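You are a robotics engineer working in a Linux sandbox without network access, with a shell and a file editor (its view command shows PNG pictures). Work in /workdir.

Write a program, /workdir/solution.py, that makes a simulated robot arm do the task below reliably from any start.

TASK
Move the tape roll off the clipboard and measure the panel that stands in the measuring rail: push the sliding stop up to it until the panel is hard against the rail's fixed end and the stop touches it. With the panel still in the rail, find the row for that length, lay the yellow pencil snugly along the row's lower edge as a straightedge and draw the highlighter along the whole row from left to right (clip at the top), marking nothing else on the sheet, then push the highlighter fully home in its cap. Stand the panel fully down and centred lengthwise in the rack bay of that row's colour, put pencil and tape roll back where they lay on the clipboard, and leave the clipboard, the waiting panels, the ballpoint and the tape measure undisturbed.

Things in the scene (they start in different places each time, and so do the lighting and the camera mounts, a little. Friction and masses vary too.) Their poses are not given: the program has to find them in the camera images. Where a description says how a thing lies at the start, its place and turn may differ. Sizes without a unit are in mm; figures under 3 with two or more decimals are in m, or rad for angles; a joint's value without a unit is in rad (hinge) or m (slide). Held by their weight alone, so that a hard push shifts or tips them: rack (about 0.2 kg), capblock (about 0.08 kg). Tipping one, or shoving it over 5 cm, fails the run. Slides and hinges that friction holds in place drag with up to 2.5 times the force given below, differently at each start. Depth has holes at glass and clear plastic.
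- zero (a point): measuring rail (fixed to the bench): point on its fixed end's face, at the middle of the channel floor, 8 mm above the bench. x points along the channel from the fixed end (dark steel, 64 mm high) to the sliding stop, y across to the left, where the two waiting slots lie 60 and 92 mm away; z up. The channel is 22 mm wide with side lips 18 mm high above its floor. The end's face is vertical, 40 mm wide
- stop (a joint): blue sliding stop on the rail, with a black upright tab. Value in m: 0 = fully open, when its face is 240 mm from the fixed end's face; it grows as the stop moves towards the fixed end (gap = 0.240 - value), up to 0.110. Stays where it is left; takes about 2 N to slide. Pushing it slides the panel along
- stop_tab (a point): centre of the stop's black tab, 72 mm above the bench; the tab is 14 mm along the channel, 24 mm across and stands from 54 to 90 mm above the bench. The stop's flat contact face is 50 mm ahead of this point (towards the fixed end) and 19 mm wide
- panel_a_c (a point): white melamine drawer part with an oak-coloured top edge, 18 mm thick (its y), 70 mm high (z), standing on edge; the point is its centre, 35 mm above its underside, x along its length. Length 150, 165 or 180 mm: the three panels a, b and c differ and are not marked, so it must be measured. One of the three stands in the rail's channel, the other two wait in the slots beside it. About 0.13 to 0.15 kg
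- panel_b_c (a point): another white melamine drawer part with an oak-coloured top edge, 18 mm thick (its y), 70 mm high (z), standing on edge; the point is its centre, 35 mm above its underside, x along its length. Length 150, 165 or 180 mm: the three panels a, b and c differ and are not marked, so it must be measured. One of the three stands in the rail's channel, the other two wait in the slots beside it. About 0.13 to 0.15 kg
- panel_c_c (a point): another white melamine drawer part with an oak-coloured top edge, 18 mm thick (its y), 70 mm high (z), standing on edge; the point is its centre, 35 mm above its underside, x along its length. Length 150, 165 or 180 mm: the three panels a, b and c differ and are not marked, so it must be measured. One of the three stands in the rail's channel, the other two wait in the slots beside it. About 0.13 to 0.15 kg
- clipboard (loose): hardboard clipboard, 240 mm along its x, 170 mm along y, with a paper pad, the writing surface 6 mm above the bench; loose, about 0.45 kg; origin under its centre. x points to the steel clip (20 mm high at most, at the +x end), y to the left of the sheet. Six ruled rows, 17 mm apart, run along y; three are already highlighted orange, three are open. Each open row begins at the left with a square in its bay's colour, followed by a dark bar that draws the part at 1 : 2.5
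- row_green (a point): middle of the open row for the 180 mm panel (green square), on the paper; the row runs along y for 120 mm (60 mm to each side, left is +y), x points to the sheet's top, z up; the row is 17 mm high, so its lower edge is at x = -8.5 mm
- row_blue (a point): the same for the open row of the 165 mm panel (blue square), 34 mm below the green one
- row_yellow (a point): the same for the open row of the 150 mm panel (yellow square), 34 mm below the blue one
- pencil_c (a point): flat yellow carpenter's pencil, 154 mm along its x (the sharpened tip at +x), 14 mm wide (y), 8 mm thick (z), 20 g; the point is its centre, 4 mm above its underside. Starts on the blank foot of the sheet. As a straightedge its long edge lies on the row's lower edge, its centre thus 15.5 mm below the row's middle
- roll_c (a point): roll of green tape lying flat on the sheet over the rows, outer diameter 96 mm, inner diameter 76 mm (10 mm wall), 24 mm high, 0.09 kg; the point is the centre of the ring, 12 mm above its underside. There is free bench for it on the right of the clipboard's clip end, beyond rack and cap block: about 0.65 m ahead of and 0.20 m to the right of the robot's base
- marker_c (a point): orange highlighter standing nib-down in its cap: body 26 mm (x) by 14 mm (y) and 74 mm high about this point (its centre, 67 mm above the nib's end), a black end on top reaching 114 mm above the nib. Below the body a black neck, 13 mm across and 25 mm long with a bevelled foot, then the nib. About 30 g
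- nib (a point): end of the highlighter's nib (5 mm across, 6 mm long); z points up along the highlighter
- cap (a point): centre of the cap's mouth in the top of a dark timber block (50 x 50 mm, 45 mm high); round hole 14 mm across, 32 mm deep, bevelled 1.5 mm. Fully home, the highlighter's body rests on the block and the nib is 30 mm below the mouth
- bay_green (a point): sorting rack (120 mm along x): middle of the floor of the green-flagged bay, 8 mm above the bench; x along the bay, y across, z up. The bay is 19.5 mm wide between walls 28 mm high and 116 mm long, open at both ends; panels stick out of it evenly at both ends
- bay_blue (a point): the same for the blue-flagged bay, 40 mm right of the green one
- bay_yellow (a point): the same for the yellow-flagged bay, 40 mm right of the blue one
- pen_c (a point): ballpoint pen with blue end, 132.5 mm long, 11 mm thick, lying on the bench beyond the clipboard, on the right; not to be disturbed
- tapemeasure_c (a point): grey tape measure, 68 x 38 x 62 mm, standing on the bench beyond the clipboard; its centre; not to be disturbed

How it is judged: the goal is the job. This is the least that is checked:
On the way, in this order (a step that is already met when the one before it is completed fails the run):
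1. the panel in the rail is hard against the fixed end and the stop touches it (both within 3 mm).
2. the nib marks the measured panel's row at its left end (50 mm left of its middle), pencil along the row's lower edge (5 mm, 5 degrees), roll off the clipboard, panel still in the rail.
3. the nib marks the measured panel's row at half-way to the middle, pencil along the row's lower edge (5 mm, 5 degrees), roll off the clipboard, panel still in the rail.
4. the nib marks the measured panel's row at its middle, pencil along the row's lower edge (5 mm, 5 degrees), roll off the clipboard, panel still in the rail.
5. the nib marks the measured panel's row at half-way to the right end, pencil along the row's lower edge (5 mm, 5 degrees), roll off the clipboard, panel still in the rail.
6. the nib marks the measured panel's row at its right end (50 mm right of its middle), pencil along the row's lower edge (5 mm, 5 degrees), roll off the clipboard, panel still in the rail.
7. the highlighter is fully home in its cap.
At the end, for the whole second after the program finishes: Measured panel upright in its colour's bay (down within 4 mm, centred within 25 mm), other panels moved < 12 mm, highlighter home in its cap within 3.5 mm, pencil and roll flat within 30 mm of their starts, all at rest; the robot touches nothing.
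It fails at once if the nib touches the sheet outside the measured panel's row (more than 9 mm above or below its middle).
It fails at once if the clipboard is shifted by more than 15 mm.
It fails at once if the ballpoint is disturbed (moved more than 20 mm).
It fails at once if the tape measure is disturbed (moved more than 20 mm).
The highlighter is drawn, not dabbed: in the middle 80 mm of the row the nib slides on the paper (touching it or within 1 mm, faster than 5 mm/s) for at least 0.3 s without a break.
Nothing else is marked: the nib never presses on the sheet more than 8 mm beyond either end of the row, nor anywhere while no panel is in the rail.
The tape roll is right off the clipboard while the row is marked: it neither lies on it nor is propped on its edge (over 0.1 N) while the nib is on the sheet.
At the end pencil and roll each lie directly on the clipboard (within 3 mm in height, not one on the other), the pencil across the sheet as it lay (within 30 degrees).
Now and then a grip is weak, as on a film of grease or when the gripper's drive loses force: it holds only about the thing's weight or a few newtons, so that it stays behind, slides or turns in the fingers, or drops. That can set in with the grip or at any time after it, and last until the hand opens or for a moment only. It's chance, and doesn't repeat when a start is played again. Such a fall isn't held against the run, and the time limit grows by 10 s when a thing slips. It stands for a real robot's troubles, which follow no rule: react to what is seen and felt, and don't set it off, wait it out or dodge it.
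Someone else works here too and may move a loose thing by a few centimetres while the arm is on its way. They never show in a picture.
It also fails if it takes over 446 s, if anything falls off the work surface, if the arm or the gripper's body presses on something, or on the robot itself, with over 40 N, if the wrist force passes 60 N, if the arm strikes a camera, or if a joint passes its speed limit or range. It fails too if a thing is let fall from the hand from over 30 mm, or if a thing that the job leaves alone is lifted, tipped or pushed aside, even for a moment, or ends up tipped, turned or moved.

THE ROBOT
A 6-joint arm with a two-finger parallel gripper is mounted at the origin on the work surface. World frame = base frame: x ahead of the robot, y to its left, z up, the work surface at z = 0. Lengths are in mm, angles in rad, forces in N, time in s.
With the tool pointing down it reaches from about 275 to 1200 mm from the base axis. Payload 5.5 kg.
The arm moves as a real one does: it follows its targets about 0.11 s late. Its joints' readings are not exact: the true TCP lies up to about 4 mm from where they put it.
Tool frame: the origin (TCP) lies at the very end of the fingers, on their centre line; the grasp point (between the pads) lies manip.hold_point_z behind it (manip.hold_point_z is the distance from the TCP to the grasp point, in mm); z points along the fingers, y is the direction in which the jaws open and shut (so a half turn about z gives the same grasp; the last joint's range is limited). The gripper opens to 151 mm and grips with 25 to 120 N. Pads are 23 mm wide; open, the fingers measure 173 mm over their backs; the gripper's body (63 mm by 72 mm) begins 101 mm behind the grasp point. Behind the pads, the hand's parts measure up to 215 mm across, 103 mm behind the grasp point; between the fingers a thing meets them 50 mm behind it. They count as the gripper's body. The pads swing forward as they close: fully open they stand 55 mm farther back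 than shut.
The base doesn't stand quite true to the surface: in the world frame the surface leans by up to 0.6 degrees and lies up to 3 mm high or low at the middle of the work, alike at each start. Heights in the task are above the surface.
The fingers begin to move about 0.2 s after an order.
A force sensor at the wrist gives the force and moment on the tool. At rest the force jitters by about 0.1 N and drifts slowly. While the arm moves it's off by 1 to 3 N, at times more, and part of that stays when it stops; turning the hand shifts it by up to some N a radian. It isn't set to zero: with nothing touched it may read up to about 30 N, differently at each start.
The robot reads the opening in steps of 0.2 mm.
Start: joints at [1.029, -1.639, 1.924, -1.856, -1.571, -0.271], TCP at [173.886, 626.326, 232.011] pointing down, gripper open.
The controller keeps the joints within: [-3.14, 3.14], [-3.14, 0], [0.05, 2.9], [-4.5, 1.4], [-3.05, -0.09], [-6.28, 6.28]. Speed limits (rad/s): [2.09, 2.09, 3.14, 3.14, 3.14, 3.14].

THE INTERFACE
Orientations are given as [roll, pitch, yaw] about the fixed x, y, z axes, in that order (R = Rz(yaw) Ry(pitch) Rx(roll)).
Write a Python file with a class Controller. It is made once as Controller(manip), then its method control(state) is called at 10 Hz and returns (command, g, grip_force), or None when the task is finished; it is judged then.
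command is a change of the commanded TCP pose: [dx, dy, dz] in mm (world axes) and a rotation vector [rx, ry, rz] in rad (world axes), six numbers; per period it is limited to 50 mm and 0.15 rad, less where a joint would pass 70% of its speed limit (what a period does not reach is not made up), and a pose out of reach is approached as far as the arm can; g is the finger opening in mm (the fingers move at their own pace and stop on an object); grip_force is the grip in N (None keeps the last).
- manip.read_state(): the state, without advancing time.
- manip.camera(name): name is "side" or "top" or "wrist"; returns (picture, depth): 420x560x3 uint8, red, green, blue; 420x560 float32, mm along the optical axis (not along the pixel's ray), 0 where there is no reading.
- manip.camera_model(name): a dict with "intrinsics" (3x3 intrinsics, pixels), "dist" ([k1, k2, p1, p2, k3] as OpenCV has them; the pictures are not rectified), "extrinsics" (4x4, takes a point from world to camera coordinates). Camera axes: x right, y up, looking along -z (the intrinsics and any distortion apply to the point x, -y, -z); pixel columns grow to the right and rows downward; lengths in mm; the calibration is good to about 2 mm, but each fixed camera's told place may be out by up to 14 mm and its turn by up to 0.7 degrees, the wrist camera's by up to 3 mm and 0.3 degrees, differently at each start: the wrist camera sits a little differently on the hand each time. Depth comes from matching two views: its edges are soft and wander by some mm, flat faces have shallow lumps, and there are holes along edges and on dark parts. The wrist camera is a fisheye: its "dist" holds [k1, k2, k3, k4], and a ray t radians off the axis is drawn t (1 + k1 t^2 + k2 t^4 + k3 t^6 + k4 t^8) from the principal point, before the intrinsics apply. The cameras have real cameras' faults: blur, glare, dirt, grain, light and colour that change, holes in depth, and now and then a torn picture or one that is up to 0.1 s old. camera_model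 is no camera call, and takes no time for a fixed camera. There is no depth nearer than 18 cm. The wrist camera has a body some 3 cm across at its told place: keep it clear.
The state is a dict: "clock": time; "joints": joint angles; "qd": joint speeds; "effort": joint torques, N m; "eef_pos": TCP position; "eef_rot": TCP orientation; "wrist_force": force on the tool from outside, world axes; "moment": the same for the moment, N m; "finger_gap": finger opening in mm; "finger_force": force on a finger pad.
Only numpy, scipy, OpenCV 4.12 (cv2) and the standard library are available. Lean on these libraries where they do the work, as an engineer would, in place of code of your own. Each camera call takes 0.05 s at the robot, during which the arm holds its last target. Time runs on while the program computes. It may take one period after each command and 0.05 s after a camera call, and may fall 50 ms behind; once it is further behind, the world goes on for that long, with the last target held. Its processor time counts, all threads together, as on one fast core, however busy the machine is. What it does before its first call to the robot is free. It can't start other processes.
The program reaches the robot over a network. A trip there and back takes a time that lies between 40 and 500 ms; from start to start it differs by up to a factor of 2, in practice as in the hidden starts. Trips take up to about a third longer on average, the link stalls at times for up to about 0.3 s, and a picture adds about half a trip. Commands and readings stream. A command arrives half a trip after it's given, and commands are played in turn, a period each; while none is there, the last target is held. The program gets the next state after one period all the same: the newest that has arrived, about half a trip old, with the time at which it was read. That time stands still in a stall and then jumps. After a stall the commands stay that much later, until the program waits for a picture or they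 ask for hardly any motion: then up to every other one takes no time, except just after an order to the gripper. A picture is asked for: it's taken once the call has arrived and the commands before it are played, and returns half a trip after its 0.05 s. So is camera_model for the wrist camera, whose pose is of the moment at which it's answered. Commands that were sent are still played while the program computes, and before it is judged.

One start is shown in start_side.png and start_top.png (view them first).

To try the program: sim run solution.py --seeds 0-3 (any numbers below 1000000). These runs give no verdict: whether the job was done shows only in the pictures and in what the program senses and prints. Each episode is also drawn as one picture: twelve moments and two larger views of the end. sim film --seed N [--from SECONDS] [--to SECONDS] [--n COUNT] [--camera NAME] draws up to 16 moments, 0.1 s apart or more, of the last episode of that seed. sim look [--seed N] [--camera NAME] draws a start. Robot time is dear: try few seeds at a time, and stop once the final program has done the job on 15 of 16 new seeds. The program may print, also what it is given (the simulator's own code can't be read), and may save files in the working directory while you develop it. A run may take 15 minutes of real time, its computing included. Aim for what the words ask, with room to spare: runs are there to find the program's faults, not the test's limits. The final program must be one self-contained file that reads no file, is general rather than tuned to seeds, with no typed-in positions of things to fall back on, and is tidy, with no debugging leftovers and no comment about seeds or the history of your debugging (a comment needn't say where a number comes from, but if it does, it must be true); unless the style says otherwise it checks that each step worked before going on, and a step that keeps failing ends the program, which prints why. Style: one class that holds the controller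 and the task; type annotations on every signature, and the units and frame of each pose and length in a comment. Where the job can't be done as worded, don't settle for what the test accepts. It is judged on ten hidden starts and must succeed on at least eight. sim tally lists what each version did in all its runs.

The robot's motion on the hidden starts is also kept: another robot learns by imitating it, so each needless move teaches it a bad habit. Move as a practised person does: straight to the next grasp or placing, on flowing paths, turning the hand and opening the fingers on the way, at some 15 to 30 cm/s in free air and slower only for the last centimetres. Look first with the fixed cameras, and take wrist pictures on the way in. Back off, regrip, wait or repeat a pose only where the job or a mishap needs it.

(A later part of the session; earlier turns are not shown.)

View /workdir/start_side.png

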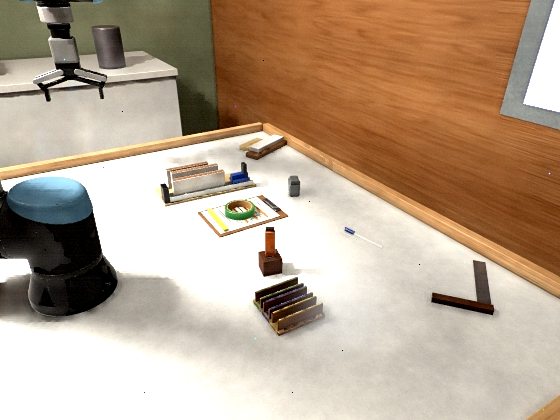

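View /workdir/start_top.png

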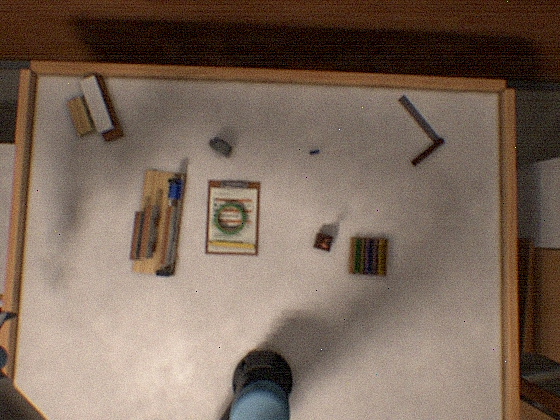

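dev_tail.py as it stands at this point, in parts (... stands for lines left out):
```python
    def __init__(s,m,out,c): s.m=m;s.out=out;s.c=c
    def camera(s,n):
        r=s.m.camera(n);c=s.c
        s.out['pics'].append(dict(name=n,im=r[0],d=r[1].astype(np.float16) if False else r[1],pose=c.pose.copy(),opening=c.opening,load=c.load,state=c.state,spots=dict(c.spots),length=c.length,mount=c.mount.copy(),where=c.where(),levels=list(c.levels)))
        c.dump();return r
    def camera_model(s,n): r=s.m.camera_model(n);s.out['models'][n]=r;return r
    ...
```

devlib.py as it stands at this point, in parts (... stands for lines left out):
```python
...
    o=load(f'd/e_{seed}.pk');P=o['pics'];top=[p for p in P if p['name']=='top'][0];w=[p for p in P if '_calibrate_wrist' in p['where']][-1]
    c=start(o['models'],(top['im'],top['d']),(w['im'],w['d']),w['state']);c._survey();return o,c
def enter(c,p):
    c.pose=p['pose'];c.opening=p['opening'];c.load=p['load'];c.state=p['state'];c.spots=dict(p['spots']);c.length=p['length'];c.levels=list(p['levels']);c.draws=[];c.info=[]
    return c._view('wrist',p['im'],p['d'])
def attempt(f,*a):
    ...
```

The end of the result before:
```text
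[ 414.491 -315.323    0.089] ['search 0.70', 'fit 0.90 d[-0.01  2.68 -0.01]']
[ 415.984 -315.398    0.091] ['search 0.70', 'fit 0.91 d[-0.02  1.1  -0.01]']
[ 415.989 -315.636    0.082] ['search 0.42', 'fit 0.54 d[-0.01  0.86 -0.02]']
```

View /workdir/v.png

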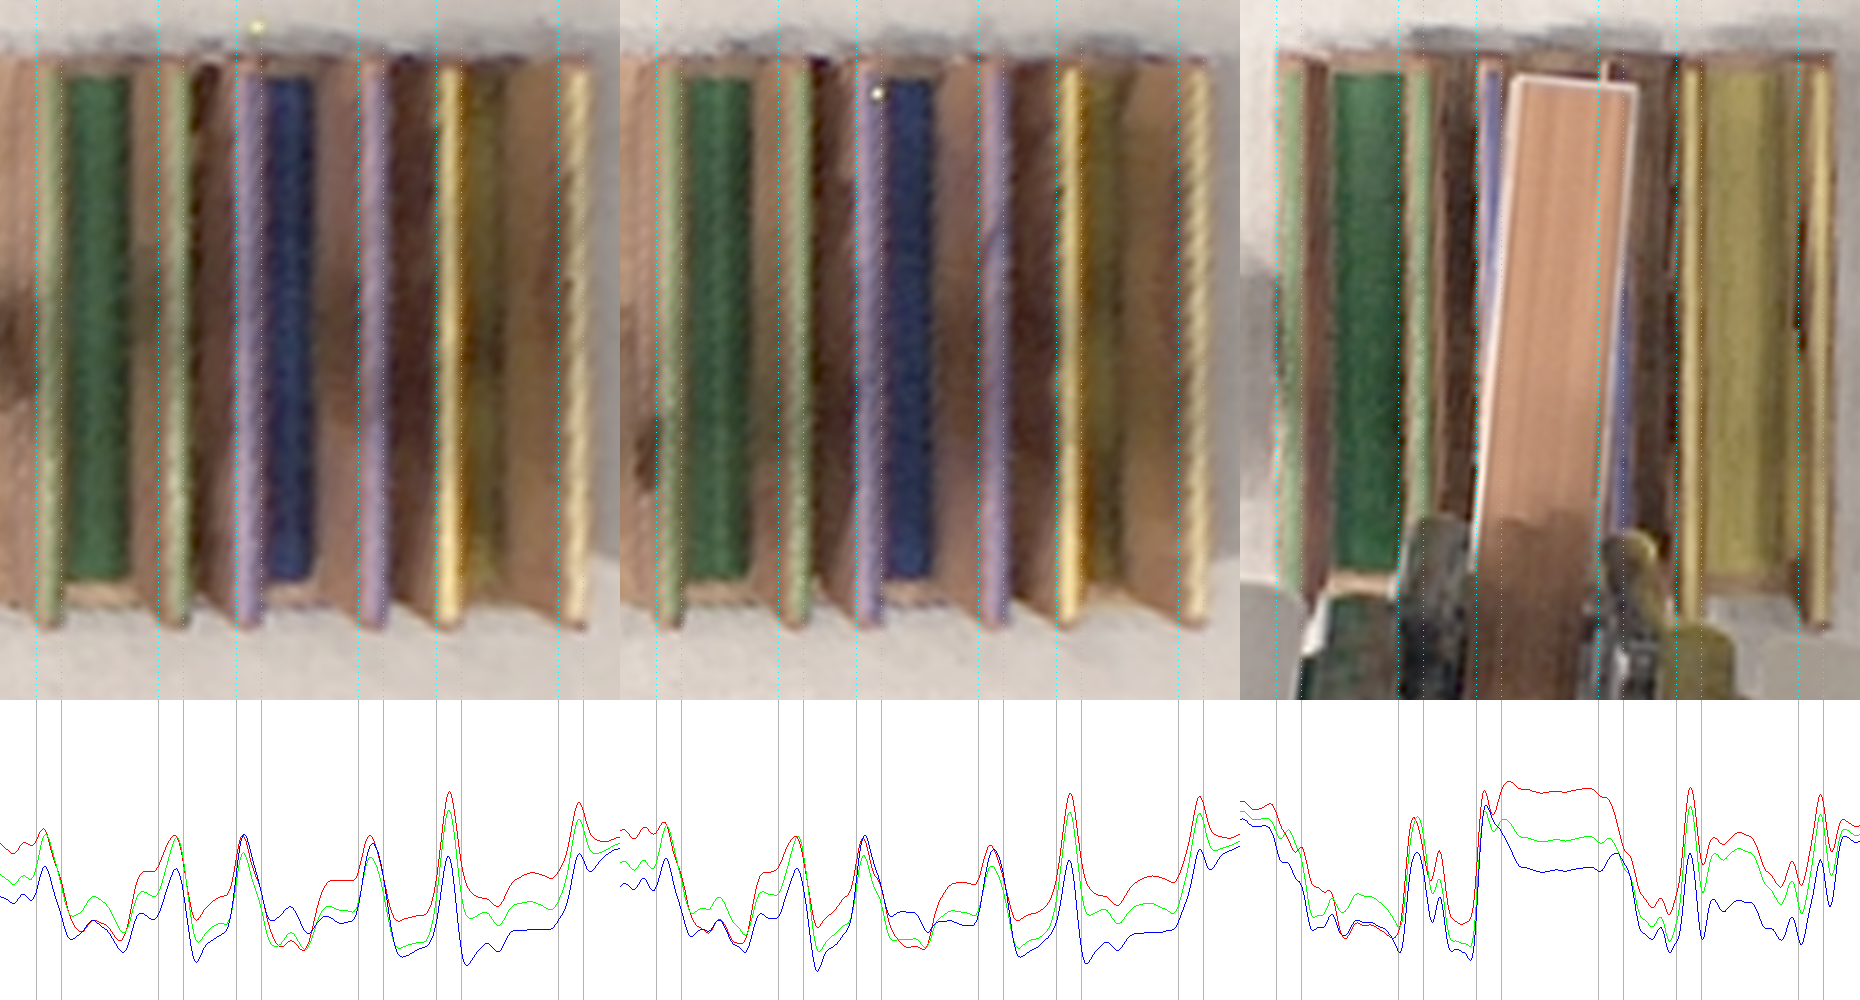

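```bash
cd /workdir; cp solution.py v1.py; python3 - <<'E'
s=open('solution.py').read()
def between(a,b,new):
    global s
    i=s.index(a);j=s.index(b,i);s=s[:i]+new+s[j:]
def rep(a,b):
    global s
    assert a in s,a
    s=s.replace(a,b)
between('"""Measure a panel','from collections','''"""Measure a panel, highlight its row on the cutting list and sort it into the rack.

Lengths are in mm, angles in rad, forces in N and times in s.
A "spot" is a thing's place on the bench: [x, y, yaw], in the world frame unless said otherwise.
A "pose" is [x, y, z, yaw, pitch, roll], likewise. The hand's pose is that of the "hand frame": the
tool frame turned half round about its x, so that pitch = roll = 0 when the fingers point down.
A "height" is measured from the bench, a "z" in the world frame.
A "box" is (x0, x1, y0, y1, z0, z1) in the frame of the thing that it belongs to.
"""
''')
between('PERIOD = 0.1','class Controller','''PERIOD = 0.1                             # s
FAST, NEAR, SLOW = 250.0, 150.0, 60.0    # mm/s in free air, near things and on the last centimetres
TURN_RATE = 1.2                          # rad/s
GRIP = 25.0                              # N; light, so that a jammed thing slides before the wrist is overloaded
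NIB_FORCE = 3.5                          # N on the paper
NIB_STIFFNESS = 12.0                     # N/mm of arm, highlighter and paper together
DOWN = np.array([0.0, 0.0, -1.0])        # world frame
TRIES = 4

# The hand, mm.
LINK = 80.0                              # radius on which the pads swing
FINGER = 11.0                            # from a pad's face to its finger's back
HAND_EDGES = np.array([                  # outline of one half of the fully open hand, hand frame
    [[-9, -76.01, 55], [8, -76.01, 55]], [[11.33, -78, 55], [11.33, -83, 55]],
    [[11.5, -85.13, 63], [11.5, -85.13, 88]], [[12.8, -14, 117.17], [12.8, -72, 98.95]],
    [[12, -7.85, 128], [15, -7.85, 128]], [[16, 0, 133.22], [16, -6, 133.22]],
    [[16, -26, 172.76], [16, 0, 172.76]], [[16, -34.16, 158], [16, -34.16, 171]]])

# The things, mm, each in its own frame, whose origin lies on its underside.
FLOOR = 8.0                              # height of the rail's channel and of the rack's bays
PANEL_TOP = FLOOR + 70.0
STOP_BACK = 57.0                         # from the stop's face to the back of its tab
PAPER = 6.0                              # height of the writing surface
ROW_X = {180: 38.5, 165: 4.5, 150: -29.5}    # panel length -> its row's middle on the clipboard
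BAY_Y = {180: 40.0, 165: 0.0, 150: -40.0}    # panel length -> its bay's middle in the rack
WALL_TOP = FLOOR + 28.0
BLOCK_TOP = 45.0
NIB_HOME = BLOCK_TOP - 30.0              # height of the nib in its cap
MARKER_TOP = 114.0                       # above the nib
BOXES = {"rail": [(-20, 310, -25, 115, 0, 26), (-16, 0, -20, 20, 0, 64), (0, 200, 48, 104, 0, PANEL_TOP),
                  (150, 300, -12, 12, 0, 90)],
         "clipboard": [(-120, 120, -85, 85, 0, PAPER), (92, 120, -45, 45, 0, 20)],
         "pencil": [(-69, 85, -7, 7, 0, 8)],
         "roll": [(-46, 46, -25, 25, 0, 24), (-25, 25, -46, 46, 0, 24)],
         "rack": [(-60, 60, -58, 58, 0, WALL_TOP)],
         "block": [(-25, 25, -25, 25, 0, BLOCK_TOP)],
         "marker": [(-13, 13, -7, 7, 30, MARKER_TOP), (-6.5, 6.5, -6.5, 6.5, 0, 30)]}
HANG = {"roll": -10.0, "pencil": 2.0, "marker": 59.0, "panel": 40.0}    # of the underside below the TCP when gripped
PARK_HINT = np.array([650.0, -200.0])    # world x, y of the bench that the task names as free


''')
between('        self.pose = np.zeros(6) ','    def control','''        self.pose = np.zeros(6)                      # commanded pose of the hand
        self.step = np.zeros(6)                      # its change in the last period
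        self.exit: list[Leg] = []                    # way out of the last place, joined to the next move
        self.opening = 151.0                         # commanded finger opening, mm
        self.load: SimpleNamespace | None = None     # held thing: name, pose in the hand frame, finger gap
        self.dropped = ""                            # name of a thing that has left the fingers
        self.lenses: dict[str, SimpleNamespace] = {}
        self.mount = np.eye(4)                       # wrist camera in the hand frame
        self.spots: dict[str, Array] = {}            # where each thing was last seen or put
        self.homes: dict[str, Array] = {}            # start spots of roll and pencil, clipboard frame
        self.solids: dict[str, Array] = {}           # obstacles as rows of world x, y and height
        self.levels: list[Array] = []                # bench under the wrist camera: world x, y, z, slopes
        self.length = 0                              # of the measured panel, mm
        self.job = self._run()

''')
rep("Steps = Gen","Leg = tuple[Array, float]                # a pose of the hand and the speed (mm/s) on the way to it\nSteps = Gen")
rep('''        self.pose = goal.copy()
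        return command, self.opening, self.grip''','''        self.step, self.pose = goal - self.pose, goal.copy()
        return command, self.opening, GRIP''')
between('    def _run(self)','    @staticmethod\n    def _at(','''    def _run(self) -> Steps:
        self.pose = np.r_[self.state["eef_pos"], self.state["eef_rot"][2], 0.0, 0.0]
        self._persist(self._calibrate_wrist)
        self._persist(self._survey)
        for step in (self._measure_panel, self._mark_row, self._cap_marker, self._rack_panel, self._put_back):
            yield from self._retry(step)
        print("Done")

    def _retry(self, step: Callable[[], Steps]) -> Steps:
        """Run a step, and again from where it left things if it fails."""
        for _ in range(TRIES - 1):
            try:
                return (yield from step())
            except RuntimeError as reason:
                print(f"Trying again: {reason}")
        return (yield from step())

    @staticmethod
    def _persist(attempt: Callable[[], Any]) -> Any:
        """Take and read a picture, and another if the first one cannot be read."""
        try:
            return attempt()
        except RuntimeError as reason:
            print(f"Looking again: {reason}")
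        return attempt()

    def _measure_panel(self) -> Steps:
        """Push the stop home with the back of a finger and read the length from where it ends."""
        yield from self._travel(self._pose(self._at(self.spots["rail"], 170, -45, np.pi / 2), 120), opening=0)
        view, rail, seen = yield from self._look(lambda view: (view, *self._find_rail(view)))
        free = self.state["wrist_force"].copy()
        z = self._bench(view, self._at(rail, 240, 0)) + 72

        def behind(gap: float, rise: float = 0.0) -> Array:
            return self._pose(self._at(rail, gap + STOP_BACK + FINGER, 0, np.pi / 2), z + rise)

        expected = min(ROW_X, key=lambda length: abs(length - seen))
        yield from self._move((behind(250, 38), FAST), (behind(256), NEAR), (behind(expected + 10), SLOW),
                              (behind(expected + 0.5), 25))
        pressed = yield from self._feel(-np.array([np.cos(rail[2]), np.sin(rail[2]), 0.0]), 20, 9, 2.5, free)
        gap = self._into(rail, self.pose[:2])[0] - STOP_BACK - FINGER
        self.exit = [(behind(gap + 10, 3), SLOW), (behind(gap + 12, 36), FAST)]
        if not pressed or abs(gap - expected) > 4:
            raise RuntimeError(f"the stop ends at {gap:.0f} mm, but the panel looks {seen:.0f} mm long")
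        self.length = expected
        self._note("panel", self._at(rail, expected / 2, 0), FLOOR)
        print(f"The panel measures {gap:.1f} mm: it is the {expected} mm part")

    def _mark_row(self) -> Steps:
        """Clear the sheet, lay the straightedge and draw; the highlighter stays in the hand."""
        if self.load or self.dropped == "marker":
            yield from self._cap_marker()
        if self.dropped == "roll" or not self._roll_is_off():
            yield from self._move_roll(None)
        if self.dropped == "pencil" or not self._lies_at("pencil", self._straightedge(), 2.0, 0.025):
            yield from self._move_pencil(self._straightedge())
        yield from self._take_marker()
        yield from self._draw()

    def _put_back(self) -> Steps:
        """Return pencil and roll to where they lay, and see that they lie there."""
        if self.dropped == "pencil" or not self._lies_at("pencil", self.homes["pencil"], 8.0, 0.15):
            yield from self._move_pencil(self.homes["pencil"])
        if self.dropped == "roll" or not self._lies_at("roll", self.homes["roll"], 8.0, np.inf):
            yield from self._move_roll(self.homes["roll"])
        yield from self._move((self._raised(75), NEAR))
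        under = yield from self._look(lambda view: (self._find_clipboard(view), self._find_pencil(view),
                                                    self._find_roll(view))[-1][1])
        if not (self._lies_at("pencil", self.homes["pencil"], 8.0, 0.15) and abs(under - PAPER) < 3
                and self._lies_at("roll", self.homes["roll"], 8.0, np.inf)):
            raise RuntimeError("pencil or roll does not lie where it started")

    def _straightedge(self) -> Array:
        """The pencil's spot along the lower edge of the measured panel's row, clipboard frame."""
        return np.array([ROW_X[self.length] - 15.5, 0.0, np.pi / 2])

    def _lies_at(self, name: str, goal: Array, distance: float, angle: float) -> bool:
        """Whether a thing is within `distance` mm across and `angle` rad of a spot in the clipboard frame."""
        along, across, turn = self._into(self._at(self.spots["clipboard"], *goal), self.spots[name])
        return abs(along) < 10 and abs(across) < distance and abs(self._wrap(turn, np.pi)) < angle

    def _roll_is_off(self) -> bool:
        beyond = np.abs(self._into(self.spots["clipboard"], self.spots["roll"][:2])) - [120, 85]
        return bool(np.linalg.norm(np.maximum(beyond, 0)) > 48 + 4)

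    def _move_roll(self, home: Array | None) -> Steps:
        """Carry the roll to `home`, a spot in the clipboard frame, or else to free bench."""
        yaw = self._roll_yaw()
        view, (roll, under) = yield from self._approach("roll", lambda spot: self._at(np.r_[spot[:2], yaw], -20, 0),
                                                        45, 120, self._find_roll)
        if "roll" not in self.homes:
            self.homes["roll"] = self._into(self._find_clipboard(view), roll)
        goal, height = (self._free_spot("roll", PARK_HINT), 0.0) if home is None else (self._at(self.spots["clipboard"], *home), PAPER)
        grasp = self._pose(np.r_[roll[:2], self._roll_yaw()], self._bench(view, roll) + under + HANG["roll"])
        yield from self._move((self._raised(22, grasp), NEAR), (grasp, SLOW))
        yield from self._close("roll", 96, 86)
        self.exit = [(self._raised(15), 100)]
        goal = np.r_[goal[:2], self._roll_yaw(goal)]
        place = self._holding(goal, self._bench_z(goal) + height + 1)
        yield from self._travel(self._raised(20, place), (place, 40))
        yield from self._release(goal, height, 120)

    def _roll_yaw(self, spot: Array | None = None) -> float:
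        """The hand's yaw around the roll: jaws along the sheet, or as near to that as leaves them room."""
        spot = self.spots["roll"] if spot is None else spot
        yaws = self.spots["clipboard"][2] + np.pi / 2 - np.radians([0, 30, -30, 60, -60, 90])
        needs = self._clear_z(np.array([self._pose(np.r_[spot[:2], yaw], 0) for yaw in yaws]), 120, 4, "roll")
        return yaws[np.argmax(needs < needs.min() + 4)]

    def _move_pencil(self, goal: Array) -> Steps:
        """Lay the pencil at `goal`, a spot in the clipboard frame."""
        view, (pencil, under) = yield from self._approach("pencil", lambda spot: self._at(spot, -25, 0), 55, 32, self._find_pencil)
        board = self._find_clipboard(view)
        self.homes.setdefault("pencil", self._into(board, pencil))
        goal = self._at(board, *goal)
        grasp = self._pose(pencil, self._bench(view, pencil) + under + HANG["pencil"])
        yield from self._move((self._raised(18, grasp), NEAR), (grasp, 40))
        yield from self._close("pencil", 13, 4)
        place = self._holding(goal, grasp[2] - HANG["pencil"] - under + self._bench_z(goal) - self._bench_z(pencil) + PAPER + 0.5)
        self.exit = [(self._raised(12), SLOW)]
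        yield from self._travel(self._raised(15, place), (place, 35), speed=NEAR)
        yield from self._release(goal, PAPER, 32)

    def _take_marker(self) -> Steps:
        view, (marker, nib) = yield from self._approach("marker", lambda spot: self._at(spot, -25, 0), 150, 40, self._find_marker)
        grasp = self._pose(marker, self._bench(view, marker) + nib + HANG["marker"])
        yield from self._move((self._raised(70, grasp), NEAR), (self._raised(20, grasp), NEAR), (grasp, SLOW))
        yield from self._close("marker", 13, 4)
        self.exit = [(self._raised(25), SLOW), (self._raised(45), NEAR)]

    def _draw(self) -> Steps:
        """Draw the held highlighter along the row under a light, felt pressure."""
        x, board = ROW_X[self.length], self.spots["clipboard"]
        yield from self._travel(self._holding(self._at(board, x + 2, 45), self._bench_z(board) + PAPER + 25))

        def read(view: View) -> tuple[View, Array]:
            self._find_held_marker(view)
            board = self._find_clipboard(view)
            self._find_pencil(view)
            self._glance(self._find_roll, view)
            return view, board

        view, board = yield from self._look(read)
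        if not (self._lies_at("pencil", self._straightedge(), 2.0, 0.025) and self._roll_is_off()):
            raise RuntimeError("the pencil is not along the row, or the roll is on the clipboard")
        free = self.state["wrist_force"].copy()
        left, right = self._at(board, x, 59), self._at(board, x, -59)
        paper = self._bench(view, left) + PAPER
        yield from self._move((self._holding(left, paper + 11), SLOW), (self._holding(left, paper + 1.2), 25))
        if not (yield from self._feel(DOWN, 4, 2, 0.7, free)):
            self.exit = [(self._raised(20), SLOW)]
            raise RuntimeError("the nib does not press on the paper")
        print("nib", self._load_pose()[2] - paper)
        start = self._raised(-(NIB_FORCE - 2) / NIB_STIFFNESS)
        stroke = np.r_[(right - left)[:2], self._bench_z(right) - self._bench_z(left), 0, 0, 0]
        shares = np.convolve(np.clip(np.arange(-4, 42) / 38, 0, 1), np.ones(4) / 4, "valid")
        trim, forces = 0.0, []
        for index, share in enumerate(shares):
            if index > 5:
                forces.append(self.state["wrist_force"][2] - free[2])
                trim = np.clip(trim + 0.12 * (forces[-1] - NIB_FORCE) / NIB_STIFFNESS, -1.5, 1.0)
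            yield self._raised(trim, start + share * stroke)
        print("stroke", np.min(forces), np.max(forces), trim)
        self.exit = [(self._raised(20), SLOW)]
        if ndimage.maximum_filter1d(forces, 3).min() < 0.7:
            raise RuntimeError("the nib left the paper during the stroke")

    def _cap_marker(self) -> Steps:
        """Push the highlighter home, from the hand or from wherever it has fallen."""
        if not self.load:
            yield from self._approach("marker", lambda spot: self._at(spot, -25, 0), 150, 40, self._find_marker)
            self.dropped = ""
            return
        yaw = self.spots["marker"][2]
        block = self.spots["block"]
        yield from self._travel(self._holding(self._at(np.r_[block[:2], yaw], -30, 0), self._bench_z(block) + BLOCK_TOP + 22))
        view, block = yield from self._look(lambda view: (view, self._find_block(view), self._find_held_marker(view))[:2])
        free = self.state["wrist_force"].copy()
        spot, home = np.r_[block[:2], yaw], self._bench(view, block) + NIB_HOME
        yield from self._move((self._holding(spot, home + 38), SLOW), (self._holding(spot, home + 18), 20),
                              (self._holding(spot, home + 1.2), 30), free=free)
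        yield from self._seat(home, free, self._find_held_marker)
        yield from self._release(spot, NIB_HOME, 40)
        self.exit = [(self._raised(68), NEAR)]

    def _take_panel(self) -> Steps:
        view, (panel, under) = yield from self._approach("panel", lambda spot: self._at(spot, -25, 0), 110, 36, self._find_panel)
        grasp = self._pose(panel, self._bench(view, panel) + under + HANG["panel"])
        yield from self._move((self._raised(44, grasp), NEAR), (grasp, SLOW))
        yield from self._close("panel", 17.5, 8)
        # Lifting a little towards the stop, which gives way, keeps the panel from binding on the fixed end.
        self.exit = [(self._pose(self._at(panel, 0.7, 0), grasp[2] + 20), SLOW), (self._pose(self._at(panel, 2, 0), grasp[2] + 65), NEAR)]

    def _rack_panel(self) -> Steps:
        """Dip the panel's front corner into the bay, then let the walls guide it down to the floor."""
        if not self.load:
            yield from self._take_panel()
        dip, half = 0.08, self.length / 2

        def corner_at(x: float, z: float, aside: float = 0.0) -> Array:
            """The hand's pose with the dipped corner at `x` along the bay and at world `z`."""
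            return self._holding(self._at(self.spots["rack"], x - half, BAY_Y[self.length] + aside), z + half * dip, dip)

        for aside in (0.0, 0.0, 1.0, -1.0):
            rack = self.spots["rack"]
            above = corner_at(25, self._bench_z(rack) + WALL_TOP + 14)
            yield from self._travel(above) if np.linalg.norm(above[:2] - self.pose[:2]) > 50 else self._move((above, SLOW))
            view, rack = yield from self._look(lambda view: (self._find_held_panel(view), view, self._find_rack(view))[1:])
            free = self.state["wrist_force"].copy()
            bay = self._at(rack, 0, BAY_Y[self.length])
            bench = self._bench(view, bay)
            yield from self._move((corner_at(25, bench + WALL_TOP + 7, aside), SLOW), (corner_at(25, bench + WALL_TOP - 2.5, aside), 20))
            if not (yield from self._feel(DOWN, 0.5, 2, 1.0, free)):
                break
            print("The panel's corner sits on a wall of the bay")
        else:
            self.exit = [(self._raised(15), SLOW)]
            raise RuntimeError("the panel does not enter its bay")
        home = bench + FLOOR
        yield from self._move((self._holding(self._at(bay, 0.7 * (25 - half), 0), home + 19), 40),
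                              (self._holding(bay, home + 7), SLOW), (self._holding(bay, home + 1.5), 20), free=free)
        yield from self._seat(home, free, self._find_held_panel)
        yield from self._release(bay, FLOOR, 32)
        self.exit = [(self._raised(42), NEAR)]

    def _seat(self, home: float, free: Array, find_held: Callable[[View], None]) -> Steps:
        """Press the held thing down until it rests with its underside at world z = `home`."""
        felt = yield from self._feel(DOWN, 4, 5, 0.7, free)
        print("seat", felt, self._load_pose()[2] - home)
        if not felt or abs(self._load_pose()[2] - home) > 2:
            yield from self._look(find_held)
            if abs(self._load_pose()[2] - home) > 2.5:
                self.exit = [(self._raised(40), SLOW)]
                raise RuntimeError(f"the {self.load.name} is not fully down")

    def _approach(self, name: str, stand: Callable[[Array], Array], z: float, opening: float,
                  find: Callable[[View], tuple[Array, float]]) -> Steps:
        """Go to the spot `stand(thing's spot)` at world `z` and find the thing; close in if it has moved."""
        for _ in range(TRIES):
            assumed = self.spots[name]
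            yield from self._travel(self._pose(stand(assumed), max(z, 160) if self.dropped == name else z), opening=opening)
            view, (spot, under) = yield from self._look(lambda view: (view, find(view)))
            if self.dropped != name and np.linalg.norm((spot - assumed)[:2]) < 60:
                return view, (spot, under)
            self.dropped = "" if self.dropped == name else self.dropped
        raise RuntimeError(f"the {name} does not stay in place")

    # ------------------------------------------------------------------ motion

    def _move(self, *legs: Leg, opening: float | None = None, free: Array | None = None) -> Steps:
        """Pass through the legs with rounded corners, setting `opening` once the last place is left.

        With `free`, the wrist force with nothing touched, the move ends early if the hand is held up.
        """
        leaving, legs, self.exit = len(self.exit), (*self.exit, *legs), []
        poses = np.array([self.pose, *(pose for pose, _ in legs)])
        steps = np.diff(poses, axis=0)
        spans = np.maximum(np.linalg.norm(steps[:, :3], axis=1) / [speed for _, speed in legs],
                           np.linalg.norm(steps[:, 3:], axis=1) / TURN_RATE)
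        times = np.r_[0, np.cumsum(spans + 1e-6)]
        ticks = np.arange(-2, np.ceil(times[-1] / PERIOD) + 4) * PERIOD
        path = np.transpose([np.convolve(np.interp(ticks, times, axis), np.array([1, 2, 2, 1]) / 6, "valid")
                             for axis in poses.T])
        for index, pose in enumerate(path):
            if opening is not None and index * PERIOD >= times[leaving]:
                self.opening = opening
            if free is not None and self.state["wrist_force"][2] - free[2] > 8:
                yield np.r_[self.pose[:2], self.state["eef_pos"][2], self.pose[3:]]
                return
            yield pose
            yield from self._mind_load()

    def _mind_load(self) -> Steps:
        """Brake and fail the step if the fingers have closed on nothing."""
        if self.load and self.state["finger_gap"] < self.load.gap - 5:
            self.dropped, self.load = self.load.name, None
            self.spots[self.dropped] = np.r_[self.state["eef_pos"][:2], self.spots[self.dropped][2]]
            for _ in range(3):
                yield self.pose + 0.5 * self.step * [1, 1, self.step[2] > 0, 1, 1, 1]
            self.exit = [(self._raised(25), NEAR)]
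            raise RuntimeError(f"the {self.dropped} slipped from the fingers")

    def _travel(self, goal: Array, *then: Leg, opening: float | None = None, speed: float = FAST) -> Steps:
        """Go to the pose `goal` on the lowest arch that clears every known obstacle, and on through `then`."""
        start = self.exit[-1][0] if self.exit else self.pose
        share = np.linspace(0, 1, 25)
        path = start + share[:, None] * (goal - start)
        for gap in {self.load.gap} if self.load else {self.opening, self.opening if opening is None else opening}:
            path[:, 2] = np.maximum(path[:, 2], self._clear_z(path, gap, 20) + 15)
        hull = ConvexHull(np.r_[np.c_[share, path[:, 2]], [[0, -1e3], [1, -1e3]]])
        corners = sorted(index for index in hull.vertices if index < len(share))
        yield from self._move(*[(path[index], speed) for index in corners], *then, opening=opening)

    def _clear_z(self, poses: Array, gap: float, margin: float, ignore: str = "") -> Array:
        """For each pose, the lowest TCP z at which hand and load stay `margin` mm beside every obstacle."""
        solids = np.vstack([cells for name, cells in self.solids.items() if name != ignore])
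        relief = np.zeros((400, 400), np.float32)    # 4 mm cells from x = -200, y = -800
        np.maximum.at(relief, tuple(np.clip((solids[:, :2] + [200, 800]) // 4, 0, 399).astype(int).T), solids[:, 2])
        relief = cv2.dilate(relief, cv2.getStructuringElement(cv2.MORPH_ELLIPSE, (int(margin / 4) * 2 + 1,) * 2))
        body = np.vstack(self._hand_parts(gap))
        needs = []
        for pose in poses:
            points = self._apply(self._matrix(pose), body)
            heights = relief[tuple(np.clip((points[:, :2] + [200, 800]) // 4, 0, 399).astype(int).T)]
            needs.append(self._bench_z(pose) + np.max(heights - points[:, 2] + pose[2]))
        return np.array(needs)

    def _feel(self, direction: Array, reach: float, force: float, lead: float, free: Array) -> Steps:
        """Creep along the world `direction` for up to `reach` mm; true if `force` N oppose it.

        The target stays within `lead` mm of the last reported position, which bounds the force
        however late the reports come. `free` is the wrist force with nothing touched.
        """
        start, sent = self.pose.copy(), 0.0
        for _ in range(int(15 * reach / lead) + 30):
            done = (self.state["eef_pos"] - start[:3]) @ direction
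            if (free - self.state["wrist_force"]) @ direction > force:
                yield start + np.r_[max(done, -2 * lead) * direction, 0, 0, 0]
                return True
            if done > reach:
                break
            sent = np.clip(done + lead, sent, sent + lead / 4)
            yield start + np.r_[sent * direction, 0, 0, 0]
            yield from self._mind_load()
        return False

    def _hold(self, periods: int) -> Steps:
        for _ in range(periods):
            yield self.pose
            yield from self._mind_load()

    def _close(self, name: str, width: float, opening: float, held: Array | None = None) -> Steps:
        """Close towards `opening` mm on a thing `width` mm wide, whose pose in the hand frame is `held`."""
        wide, self.opening = self.opening, opening
        for _ in range(25):
            yield self.pose
            if self.state["finger_force"] > 0.6 * GRIP or self.state["finger_gap"] < opening + 1:
                break
        gap = self.state["finger_gap"]
        if self.state["finger_force"] < 0.6 * GRIP or abs(gap - width) > 4:
            yield from self._open(wide)
            raise RuntimeError(f"there is no firm grip on the {name}")
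        self.load = SimpleNamespace(name=name, gap=gap, pose=np.r_[0, 0, -HANG[name], 0, 0, 0] if held is None else held)
        self.solids.pop(name, None)

    def _open(self, opening: float) -> Steps:
        gap, self.opening = self.state["finger_gap"], opening
        for _ in range(25):
            yield self.pose
            if self.state["finger_gap"] > gap + 5:
                break
        self.exit = [(self._raised(20), 120)]

    def _release(self, spot: Array, under: float, opening: float) -> Steps:
        """Let go of the held thing, which stands at `spot` with its underside at the height `under`."""
        load, self.load = self.load, None
        yield self.pose
        yield from self._open(opening)
        self._note(load.name, spot, under)

    def _holding(self, spot: Array, z: float, pitch: float = 0.0) -> Array:
        """The hand's pose that puts the held thing at `spot`, its underside at world `z`."""
        pose = self._unmatrix(self._matrix(self._pose(spot, z, pitch)) @ np.linalg.inv(self._matrix(self.load.pose)))
        pose[3] = spot[2] + self._wrap(pose[3] - spot[2], 2 * np.pi)
        return pose

    def _load_pose(self) -> Array:
        return self._unmatrix(self._matrix(self.pose) @ self._matrix(self.load.pose))

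    def _raised(self, by: float, pose: Array | None = None) -> Array:
        return (self.pose if pose is None else pose) + [0, 0, by, 0, 0, 0]

    # ------------------------------------------------------------------ geometry

    @staticmethod
    def _rotation(pose: Array) -> Rotation:
        return Rotation.from_euler("ZYX", pose[3:])

    def _matrix(self, pose: Array) -> Array:
        matrix = np.eye(4)
        matrix[:3, :3], matrix[:3, 3] = self._rotation(pose).as_matrix(), pose[:3]
        return matrix

    @staticmethod
    def _unmatrix(matrix: Array) -> Array:
        return np.r_[matrix[:3, 3], Rotation.from_matrix(matrix[:3, :3]).as_euler("ZYX")]

    @staticmethod
    def _apply(matrix: Array, points: Array) -> Array:
        return points @ matrix[:3, :3].T + matrix[:3, 3]

    @staticmethod
    def _pose(spot: Array, z: float, pitch: float = 0.0) -> Array:
        return np.array([spot[0], spot[1], z, spot[2], pitch, 0.0])

    @staticmethod
    def _wrap(angle: float, period: float) -> float:
        return (angle + period / 2) % period - period / 2

''')
between('    def _note(self','    def _bench_z','''    @staticmethod
    def _lattice(box: Sequence[float], pitch: float) -> Array:
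        """Points at most `pitch` mm apart that fill a box."""
        axes = [np.linspace(low, high, int((high - low) / pitch) + 2) for low, high in zip(box[::2], box[1::2])]
        return np.stack(np.meshgrid(*axes), -1).reshape(-1, 3)

    def _boxes(self, name: str) -> list[tuple[float, ...]]:
        half = (self.length or max(ROW_X)) / 2
        return [(-half, half, -9, 9, 0, 70)] if name == "panel" else BOXES[name]

    def _hand_parts(self, gap: float) -> list[Array]:
        """Points in the hand frame that fill each convex part of the hand, and its load, at this finger gap."""
        half, tip = gap / 2, self._pad_back(gap)
        links = [((-14, 14, half + 3, half + 22, tip + 38, tip + 55), (-14, 14, 6, 20, 118, 135)),
                 ((-22, 22, half + 14, half + 36, tip + 58, tip + 80), (-22, 22, 12, 36, 135, 160))]
        parts = [self._lattice((-12.5, 12.5, half - 1, half + 13, tip - 1, tip + 45), 12),
                 self._lattice((-20, 20, 0, 38, 130, 200), 20),
                 *(np.vstack([self._lattice(box, 20) for box in np.linspace(*ends, 4)]) for ends in links)]
        parts += [part * [1, -1, 1] for part in parts]
        if self.load:
            parts += [self._apply(self._matrix(self.load.pose), self._lattice(box, 12)) for box in self._boxes(self.load.name)]
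        return parts

    def _note(self, name: str, spot: Array, under: float = 0.0) -> Array:
        """Remember a thing's spot and, with its underside at the height `under`, the room that it takes."""
        tops = np.vstack([self._lattice((*box[:4], box[5], box[5]), 7) for box in self._boxes(name)])
        self.spots[name], self.solids[name] = spot, self._apply(self._matrix(self._pose(spot, under)), tops)
        return spot

''')
between('    def _parking_spot','    # ------------------------------------------------------------------ cameras','''    def _free_spot(self, name: str, near: Array) -> Array:
        """Free bench for a thing with room for the fingers, close to it and to the world x, y `near`."""
        solids = np.vstack([cells for other, cells in self.solids.items() if other != name])
        racked_panels = self._apply(self._matrix(self._pose(self.spots["rack"], 0)), self._lattice((-95, 95, -50, 50, 0, 0), 10))
        spots = self._lattice((330, 750, -450, 300, 0, 0), 10)[::2, :2]
        room = np.minimum(cKDTree(np.r_[solids, racked_panels][:, :2]).query(spots)[0] - 88,
                          cKDTree(solids[solids[:, 2] > 40, :2]).query(spots)[0] - 125)
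        if room.max() < 0:
            raise RuntimeError(f"there is no free bench for the {name}")
        start, block = self.spots[name][:2], self.spots["block"][:2]
        ways = spots - start
        share = np.clip(ways @ (block - start) / np.maximum((ways ** 2).sum(axis=1), 1), 0, 1)
        over_block = np.linalg.norm(start + share[:, None] * ways - block, axis=1) < 100
        cost = np.linalg.norm(spots - near, axis=1) + 0.8 * np.linalg.norm(ways, axis=1) + 400 * over_block
        return np.r_[spots[np.argmin(np.where(room >= 0, cost, np.inf))], 0.0]

''')
between('    def _look(self)','    def _view','''    def _look(self, read: Callable[[View], Any]) -> Steps:
        """Let the arm settle, take a wrist picture and give what `read` makes of it."""
        yield from self._hold(3)
        return self._persist(lambda: read(self._view("wrist", *self.manip.camera("wrist"))))

    @staticmethod
    def _glance(find: Callable[[View], Any], view: View) -> None:
        """Bring a thing's spot up to date if this view happens to show it."""
        with suppress(RuntimeError):
            find(view)

''')
rep("from types import","from contextlib import suppress\nfrom types import")
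rep('''        tool = self._frame(self._rotation(self.pose), self.pose[:3])
        frame = tool @ self.mount''','''        frame = self._matrix(self.pose) @ self.mount''')
rep("frame=frame, tool=tool, plane=plane, clear=clear, valid=valid, cloud=cloud,","frame=frame, plane=plane, clear=clear, cloud=cloud[lens.usable & (depth > 0)],")
between('    def _hand_mask','    def _bench(self','''    def _hand_mask(self) -> Array:
        """The wrist picture's pixels that the hand and its load may cover."""
        mask = np.zeros((420, 560), np.uint8)
        for part in self._hand_parts(self.load.gap if self.load else self.opening):
            pixels = self._project(self._lens("wrist"), self.mount, part)
            cv2.fillConvexPoly(mask, cv2.convexHull(np.round(pixels).astype(np.int32)), 1)
        return cv2.dilate(mask, np.ones((3, 3))) > 0

    def _calibrate_wrist(self) -> None:
        """Find how the wrist camera really sits, from the outline of the open hand in its picture."""
        lens = self._lens("wrist")
        told = np.linalg.inv(self._matrix(self.pose)) @ lens.frame
        edges = np.r_[HAND_EDGES, (HAND_EDGES * [1, -1, 1])[:, ::-1]]
        grey = cv2.GaussianBlur(self.manip.camera("wrist")[0].mean(axis=2, dtype=np.float32), (0, 0), 0.6)
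        error, share = self._fit(View(lens=lens, frame=np.eye(4), clear=lens.usable), grey,
                                 lambda error: self._apply(np.linalg.inv(told @ self._matrix(error)), edges),
                                 np.zeros(6), (3, 3, 3, 0.005, 0.005, 0.005), (9, 6, 3, 2))
        if share < 0.8:
            raise RuntimeError("the wrist camera does not show the hand as expected")
        self.mount = told @ self._matrix(error)

''')
between('    def _heights_in','    # ------------------------------------------------------------------ image search','''    def _top_height(self, view: View, spot: Array, box: Sequence[float]) -> float:
        """The median height of the view's points within a box in the frame of `spot`."""
        x, y = self._into(spot, view.points[:, :2]).T
        heights = view.points[self._box(x, y, *box[:4]) > 0, 2]
        heights = heights[(heights > box[4]) & (heights < box[5])]
        if len(heights) < 10:
            raise RuntimeError("the depth picture has a hole where it is needed")
        return float(np.median(heights))

''')
rep("reaches: Sequence[float] = (4, 2.5, 1.5))","reaches: Sequence[float] = (4, 2.5, 1.5), ridges: bool = False)")
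rep('''`reaches` are search widths in pixels.''','''`reaches` are search widths in pixels.
        With `ridges`, the model's lines are the middles of thin bright stripes.''')
rep('''            slope = ndimage.gaussian_filter1d(cv2.remap(image, lines, None, cv2.INTER_LINEAR), 6, axis=1, order=1)[:, 16:-16]''','''            profiles = cv2.remap(-image if ridges else image, lines, None, cv2.INTER_LINEAR)
            slope = ndimage.gaussian_filter1d(profiles, 8 if ridges else 6, axis=1, order=1 + ridges, truncate=6)[:, 16:-16]''')
rep('''            self._note(name, spot)
        self._note("panel", self._at(self.spots["rail"], 100, 0))''','''            self._note(name, spot, {"roll": PAPER, "pencil": PAPER, "marker": NIB_HOME}.get(name, 0.0))
        self._note("panel", self._at(self.spots["rail"], 100, 0), FLOOR)''')
s=s[:s.index('    def _refine(self')]+'''    def _refine(self, view: View, name: str, image: Array, edges: Array, spot: Array,
                spread: Sequence[float] = (4, 4, 0.05), ridges: bool = False) -> Array:
        """Fit the spot of a thing whose edges are given as x, y in its own frame and height."""
        spot, share = self._fit(view, image, lambda trial: self._placed(view, trial, edges), spot, spread, ridges=ridges)
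        if share < 0.45:
            raise RuntimeError(f"the outline of the {name} is not seen")
        return spot

    def _locate(self, name: str, layer: Callable[[Array], Array], shape: Callable[[Array, Array], Array], size: float,
                yaws: Iterable[float], cell: float = 2.0) -> Array:
        """Search a plan around a thing's last spot, widely if it was dropped; `layer` fills the plan."""
        grid = self._grid(self.spots[name], size + (220 if self.dropped == name else 80), cell)
        spot, score = self._search(layer(grid), grid, shape, size, yaws)
        if score < 0.3:
            raise RuntimeError(f"the {name} is not seen")
        return spot

    def _find_rail(self, view: View) -> tuple[Array, float]:
        """The rail's spot and the length of the panel in it."""
        rail = self.spots["rail"]
        grid = self._grid(self._at(rail, 80, 20), 180, 2.0)
        relief = self._relief(view, grid)
        rail, _ = self._search(self._band(relief, 55, 85), grid, self._rail_shape, 225, self._yaws(rail[2], 0.1, 0.02))
        layer = self._band(relief, 70, 85) * (np.abs(self._into(rail, grid)[..., 1]) < 30)
        panel, _ = self._search(layer, grid, self._slab(70, 9, 8), 85, self._yaws(rail[2], 0.04, 0.02))
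        panel, length = self._fit_panel_top(view, panel, PANEL_TOP, ROW_X)
        grid = self._grid(self._at(panel, -100, 0), 80, 1.0)
        layer = self._band(self._relief(view, grid), 56, 70) + self._tint(view, 1 - view.grey, 0.8, grid, 64)

        def fixed_end(x: Array, y: Array) -> Array:
            return 2 * self._box(x, y, -16, 0, -20, 20) - self._box(x, y, -28, 0, -30, 20)

        rail, _ = self._search(layer * (np.abs(self._into(panel, grid)[..., 1]) < 32), grid, fixed_end, 42, [panel[2]])
        rail = self._refine(view, "rail", -view.grey, self._outline(-16, 0, -20, 20, 64)[[0, 3]], rail, (3, 3, 1e-4))
        return self._note("rail", rail), length

    def _fit_panel_top(self, view: View, spot: Array, top: float, lengths: Iterable[int]) -> tuple[Array, float]:
        """Spot and length of the upright panel whose oak top, at the height `top`, runs through `spot`."""
        grid = self._grid(spot, 125, 2.0)
        votes = self._band(self._relief(view, grid), top - 8, top + 7) + 0.7 * self._tint(view, view.red, 0.15, grid, top) - 0.3
        x, y = np.moveaxis(self._into(spot, grid), -1, 0)
        x, votes = x[np.abs(y) < 6], votes[np.abs(y) < 6]
        _, middle, length = max((votes[np.abs(x - middle) < length / 2].sum(), middle, length)
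                                for length in lengths for middle in range(-30, 31))

        def edges(values: Array) -> Array:
            return self._placed(view, values[:3], self._outline(-values[3] / 2, values[3] / 2, -8.5, 8.5, top))

        values, share = self._fit(view, view.red, edges, np.r_[self._at(spot, middle, 0), length], (3, 3, 0.05, 3))
        if share < 0.5:
            raise RuntimeError("the outline of the panel is not seen")
        return values[:3], values[3]

    def _find_panel(self, view: View) -> tuple[Array, float]:
        """The measured panel's spot and the height of its underside."""
        def layer(grid: Array) -> Array:
            waiting = self._box(*np.moveaxis(self._into(self.spots["rail"], grid), -1, 0), -30, 230, 35, 125)
            return self._band(self._relief(view, grid), 64, 86) * (1 - waiting)

        spot = self._locate("panel", layer, self._slab(70, 9, 8), 85, self._yaws(self.spots["panel"][2], 0.06, 0.02))
        top = self._top_height(view, spot, (-60, 60, -6, 6, 62, 90))
        return self._note("panel", self._fit_panel_top(view, spot, top, [self.length])[0], top - 70), top - 70

    def _find_clipboard(self, view: View) -> Array:
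        board = self._locate("clipboard", lambda grid: self._tint(view, view.red, 0.12, grid, PAPER), self._clipboard_shape,
                             165, self._yaws(self.spots["clipboard"][2], 0.12, 0.02))
        edges = np.r_[self._outline(-120, 120, -85, 85, 3), self._outline(-110.5, 93.5, -74, 74, PAPER)[:, ::-1]]
        return self._note("clipboard", self._refine(view, "clipboard", -view.grey, edges, board))

    def _find_roll(self, view: View) -> tuple[Array, float]:
        """The roll's spot and the height of its underside."""
        spot = self._locate("roll", lambda grid: self._tint(view, view.green, 0.1, grid, 27), self._roll_shape, 60, [0])
        ring = (np.abs(np.linalg.norm(view.points[:, :2] - spot[:2], axis=1) - 43) < 3) & (view.points[:, 2] > 18)
        if ring.sum() < 30:
            raise RuntimeError("the roll is not seen")
        top = np.median(view.points[ring, 2])
        angles = np.linspace(0, 2 * np.pi, 25)
        circle = np.c_[40.5 * np.cos(angles), 40.5 * np.sin(angles), np.full(25, top)]
        spot = self._refine(view, "roll", view.green, np.stack([circle[1:], circle[:-1]], axis=1), spot, (4, 4, 1e-4))
        return self._note("roll", spot, top - 24), top - 24

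    def _find_pencil(self, view: View) -> tuple[Array, float]:
        """The spot of the middle of the pencil's yellow part, and the height of its underside."""
        yaws = self._yaws(self.spots["pencil"][2], np.pi / 2 if self.dropped == "pencil" else 0.6, 0.04)
        spot = self._locate("pencil", lambda grid: self._tint(view, view.yellow, 0.15, grid, 14), self._slab(69, 7, 8), 80, yaws)
        top = self._top_height(view, spot, (-55, 55, -4, 4, 4, 40))
        top = PAPER + 8 if abs(top - PAPER - 8) < 1.5 else top
        spot = self._refine(view, "pencil", view.yellow, self._outline(-69, 69, -7, 7, top), spot)
        return self._note("pencil", spot, top - 8), top - 8

    def _find_block(self, view: View) -> Array:
        spot = self._locate("block", lambda grid: self._band(self._relief(view, grid), 39, 135), self._slab(25, 25, 8), 48,
                            self._yaws(0, np.pi / 4, 0.05), 1.5)
        camera = self._into(spot, view.frame[:2, 3])
        # A side that faces the camera meets the bench at its foot, the others at their top.
        facing = np.array([-camera[1], camera[0], camera[1], -camera[0]]) > 25
        edges = np.where(facing[:, None, None], self._outline(-25, 25, -25, 25, 0), self._outline(-25, 25, -25, 25, BLOCK_TOP))
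        return self._note("block", self._refine(view, "block", -view.grey, edges, spot))

    def _find_marker(self, view: View) -> tuple[Array, float]:
        """The spot of the highlighter in its cap, and the height of its nib."""
        block = self._find_block(view)
        grid = self._grid(block, 40, 1.0)
        top = NIB_HOME + MARKER_TOP
        layer = self._band(self._relief(view, grid), top - 8, top + 8)
        spot, score = self._search(layer, grid, self._slab(11, 6, 8), 25, self._yaws(0, np.pi / 2, 0.05))
        if score < 0.25:
            raise RuntimeError("the highlighter is not in its cap")
        spot, _ = self._fit(view, -view.red, lambda trial: self._placed(view, trial, self._outline(-11.5, 11.5, -6, 6, top)),
                            spot, (2, 2, 0.2))
        self._glance(self._find_rack, view)
        return self._note("marker", np.r_[block[:2], spot[2]], NIB_HOME), NIB_HOME

    def _find_rack(self, view: View) -> Array:
        walls = [bay + side * 12.75 for bay in BAY_Y.values() for side in (-1, 1)]

        def shape(x: Array, y: Array) -> Array:
            return 2 * sum(self._box(x, y, -58, 58, wall - 3, wall + 3) for wall in walls) - self._box(x, y, -68, 68, -68, 68)

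        rack = self._locate("rack", lambda grid: self._band(self._relief(view, grid), 24, 42), shape, 100,
                            self._yaws(self.spots["rack"][2], 0.3, 0.02), 1.5)
        stripes = np.array([[[-54, wall, WALL_TOP], [54, wall, WALL_TOP]] for wall in walls])
        return self._note("rack", self._refine(view, "rack", view.grey, stripes, rack, (0.5, 2, 0.03), ridges=True))

    def _between_fingers(self, view: View) -> Array:
        """The view's points in the hand's middle plane, as x and z in the hand frame."""
        points = self._apply(np.linalg.inv(self._matrix(self.pose)), view.cloud)
        return points[(np.abs(points[:, 1]) < 4) & (np.abs(points[:, 0]) < 100), ::2]

    def _fit_held(self, view: View, image: Array, edges: Array, pose: Array, spread: Sequence[float]) -> tuple[Array, float]:
        """Fit the held thing's pose in the hand frame to its edges."""
        return self._fit(View(lens=view.lens, frame=self.mount, clear=view.lens.usable), image,
                         lambda trial: self._apply(self._matrix(trial), edges), pose, spread)

    def _find_held_marker(self, view: View) -> None:
        """Bring the highlighter's pose in the hand up to date; it can slide and turn between the pads."""
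        points = self._between_fingers(view)
        points = points[(np.abs(points[:, 0]) < 60) & (points[:, 1] > self.load.pose[2] + 35)]

        def misses(x: float, z: float, pitch: float) -> Array:
            """Distances of the points from the side view of the body, if the nib is at x, z."""
            across, up = self._into(np.array([x, z, -pitch]), points).T
            return np.maximum(np.abs(across) - np.where(up > 105, 11.5, 13.5), np.maximum(up - MARKER_TOP, 28 - up))

        starts = [(x - 75 * np.sin(pitch), z - 75 * np.cos(pitch), pitch) for pitch in np.arange(-0.6, 0.61, 0.1)
                  for x in (-4, 0, 4) for z in range(-25, 31, 3)]
        start = np.array(min(starts, key=lambda trial: np.minimum(np.abs(misses(*trial)), 4).sum()))
        x, z, pitch = least_squares(lambda trial: np.r_[misses(*trial), (trial - start) / [5, 5, 0.1]], start, loss="cauchy").x
        if (np.abs(misses(x, z, pitch)) < 2.5).sum() < 40:
            raise RuntimeError("the highlighter is not seen between the fingers")
        pose, share = self._fit_held(view, view.red, np.array([[[13, -5, 30], [13, 5, 30]], [[11.5, 4, 104], [11.5, -4, 104]]]),
                                     np.array([x, 0, z, 0, pitch, 0]), (3, 1e-3, 1e-3, 1e-5, 0.05, 1e-5))
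        print("held marker", np.round([x, z, pitch], 3), np.round(pose, 3), share)
        if np.abs((pose - self.load.pose)[:3]).max() > 2.5:
            self.load.pose = pose

    def _find_held_panel(self, view: View) -> None:
        """Bring the panel's pose in the hand up to date, from its top."""
        points = self._between_fingers(view)
        points = points[(points[:, 0] < 60) & (points[:, 1] > -20)]
        if len(points) < 50:
            raise RuntimeError("the panel is not seen between the fingers")
        slope, top = stats.siegelslopes(*points[::max(len(points) // 150, 1)].T[::-1])
        pitch, half = -np.arctan(slope), self.length / 2
        edges = np.array([[[15, -8.5, 70], [half, -8.5, 70]], [[half, -8.5, 70], [half, 8.5, 70]], [[half, 8.5, 70], [15, 8.5, 70]],
                          [[-45, -8.5, 70], [-15, -8.5, 70]], [[-15, 8.5, 70], [-45, 8.5, 70]]])
        pose = np.array([-70 * np.sin(pitch), 0, top - 70 * np.cos(pitch), 0, pitch, 0])
        pose, share = self._fit_held(view, view.red, edges, pose, (3, 0.5, 1e-3, 0.005, 1e-5, 1e-5))
        print("held panel", np.round(pose, 4), share)
        self.load.pose = pose
'''
rep("from scipy import ndimage","from scipy import ndimage, stats")
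open('solution.py','w').write(s)
E
sed -i 's/load=c.load,/load=c.load and dict(vars(c.load)),dropped=c.dropped,/' dev_tail.py
sed -i "s/c.load=p\['load'\];/c.load=p['load'] and S.SimpleNamespace(**p['load']);c.dropped=p.get('dropped','');/" devlib.py
cat > t5.py <<'E'
from devlib import *
o,c=replay(0);print(c.info,c.mount);ims=[]
for p in o['pics'][2:]:
    w=p['where'][1]
    if p['load']: p['load']=dict(name='panel',gap=17,pose=np.array([0,0,-42.,0,0,0])) if 'panel' in w else dict(name='marker',gap=12.7,pose=np.array([0,0,-57.,0,0,0]))
    v=enter(c,p);t=time.time()
    for f in dict(_measure_panel=['rail'],_move_roll=['roll','clipboard'],_move_pencil=['pencil','clipboard'],_take_marker=['marker','rack'],_draw_row=['held_marker','pencil','roll','clipboard'],_cap_marker=['held_marker','block','rack'],_take_panel=['panel'],_rack_panel=['held_panel','rack'])[w]:
        c.info=[];print(w,f,attempt(getattr(c,'_find_'+f),v),c.info,round(time.time()-t,2))
    ims.append(overlay(c,p['im'],v))
save('v.png',tile(ims,4))
E
python3 t5.py
```

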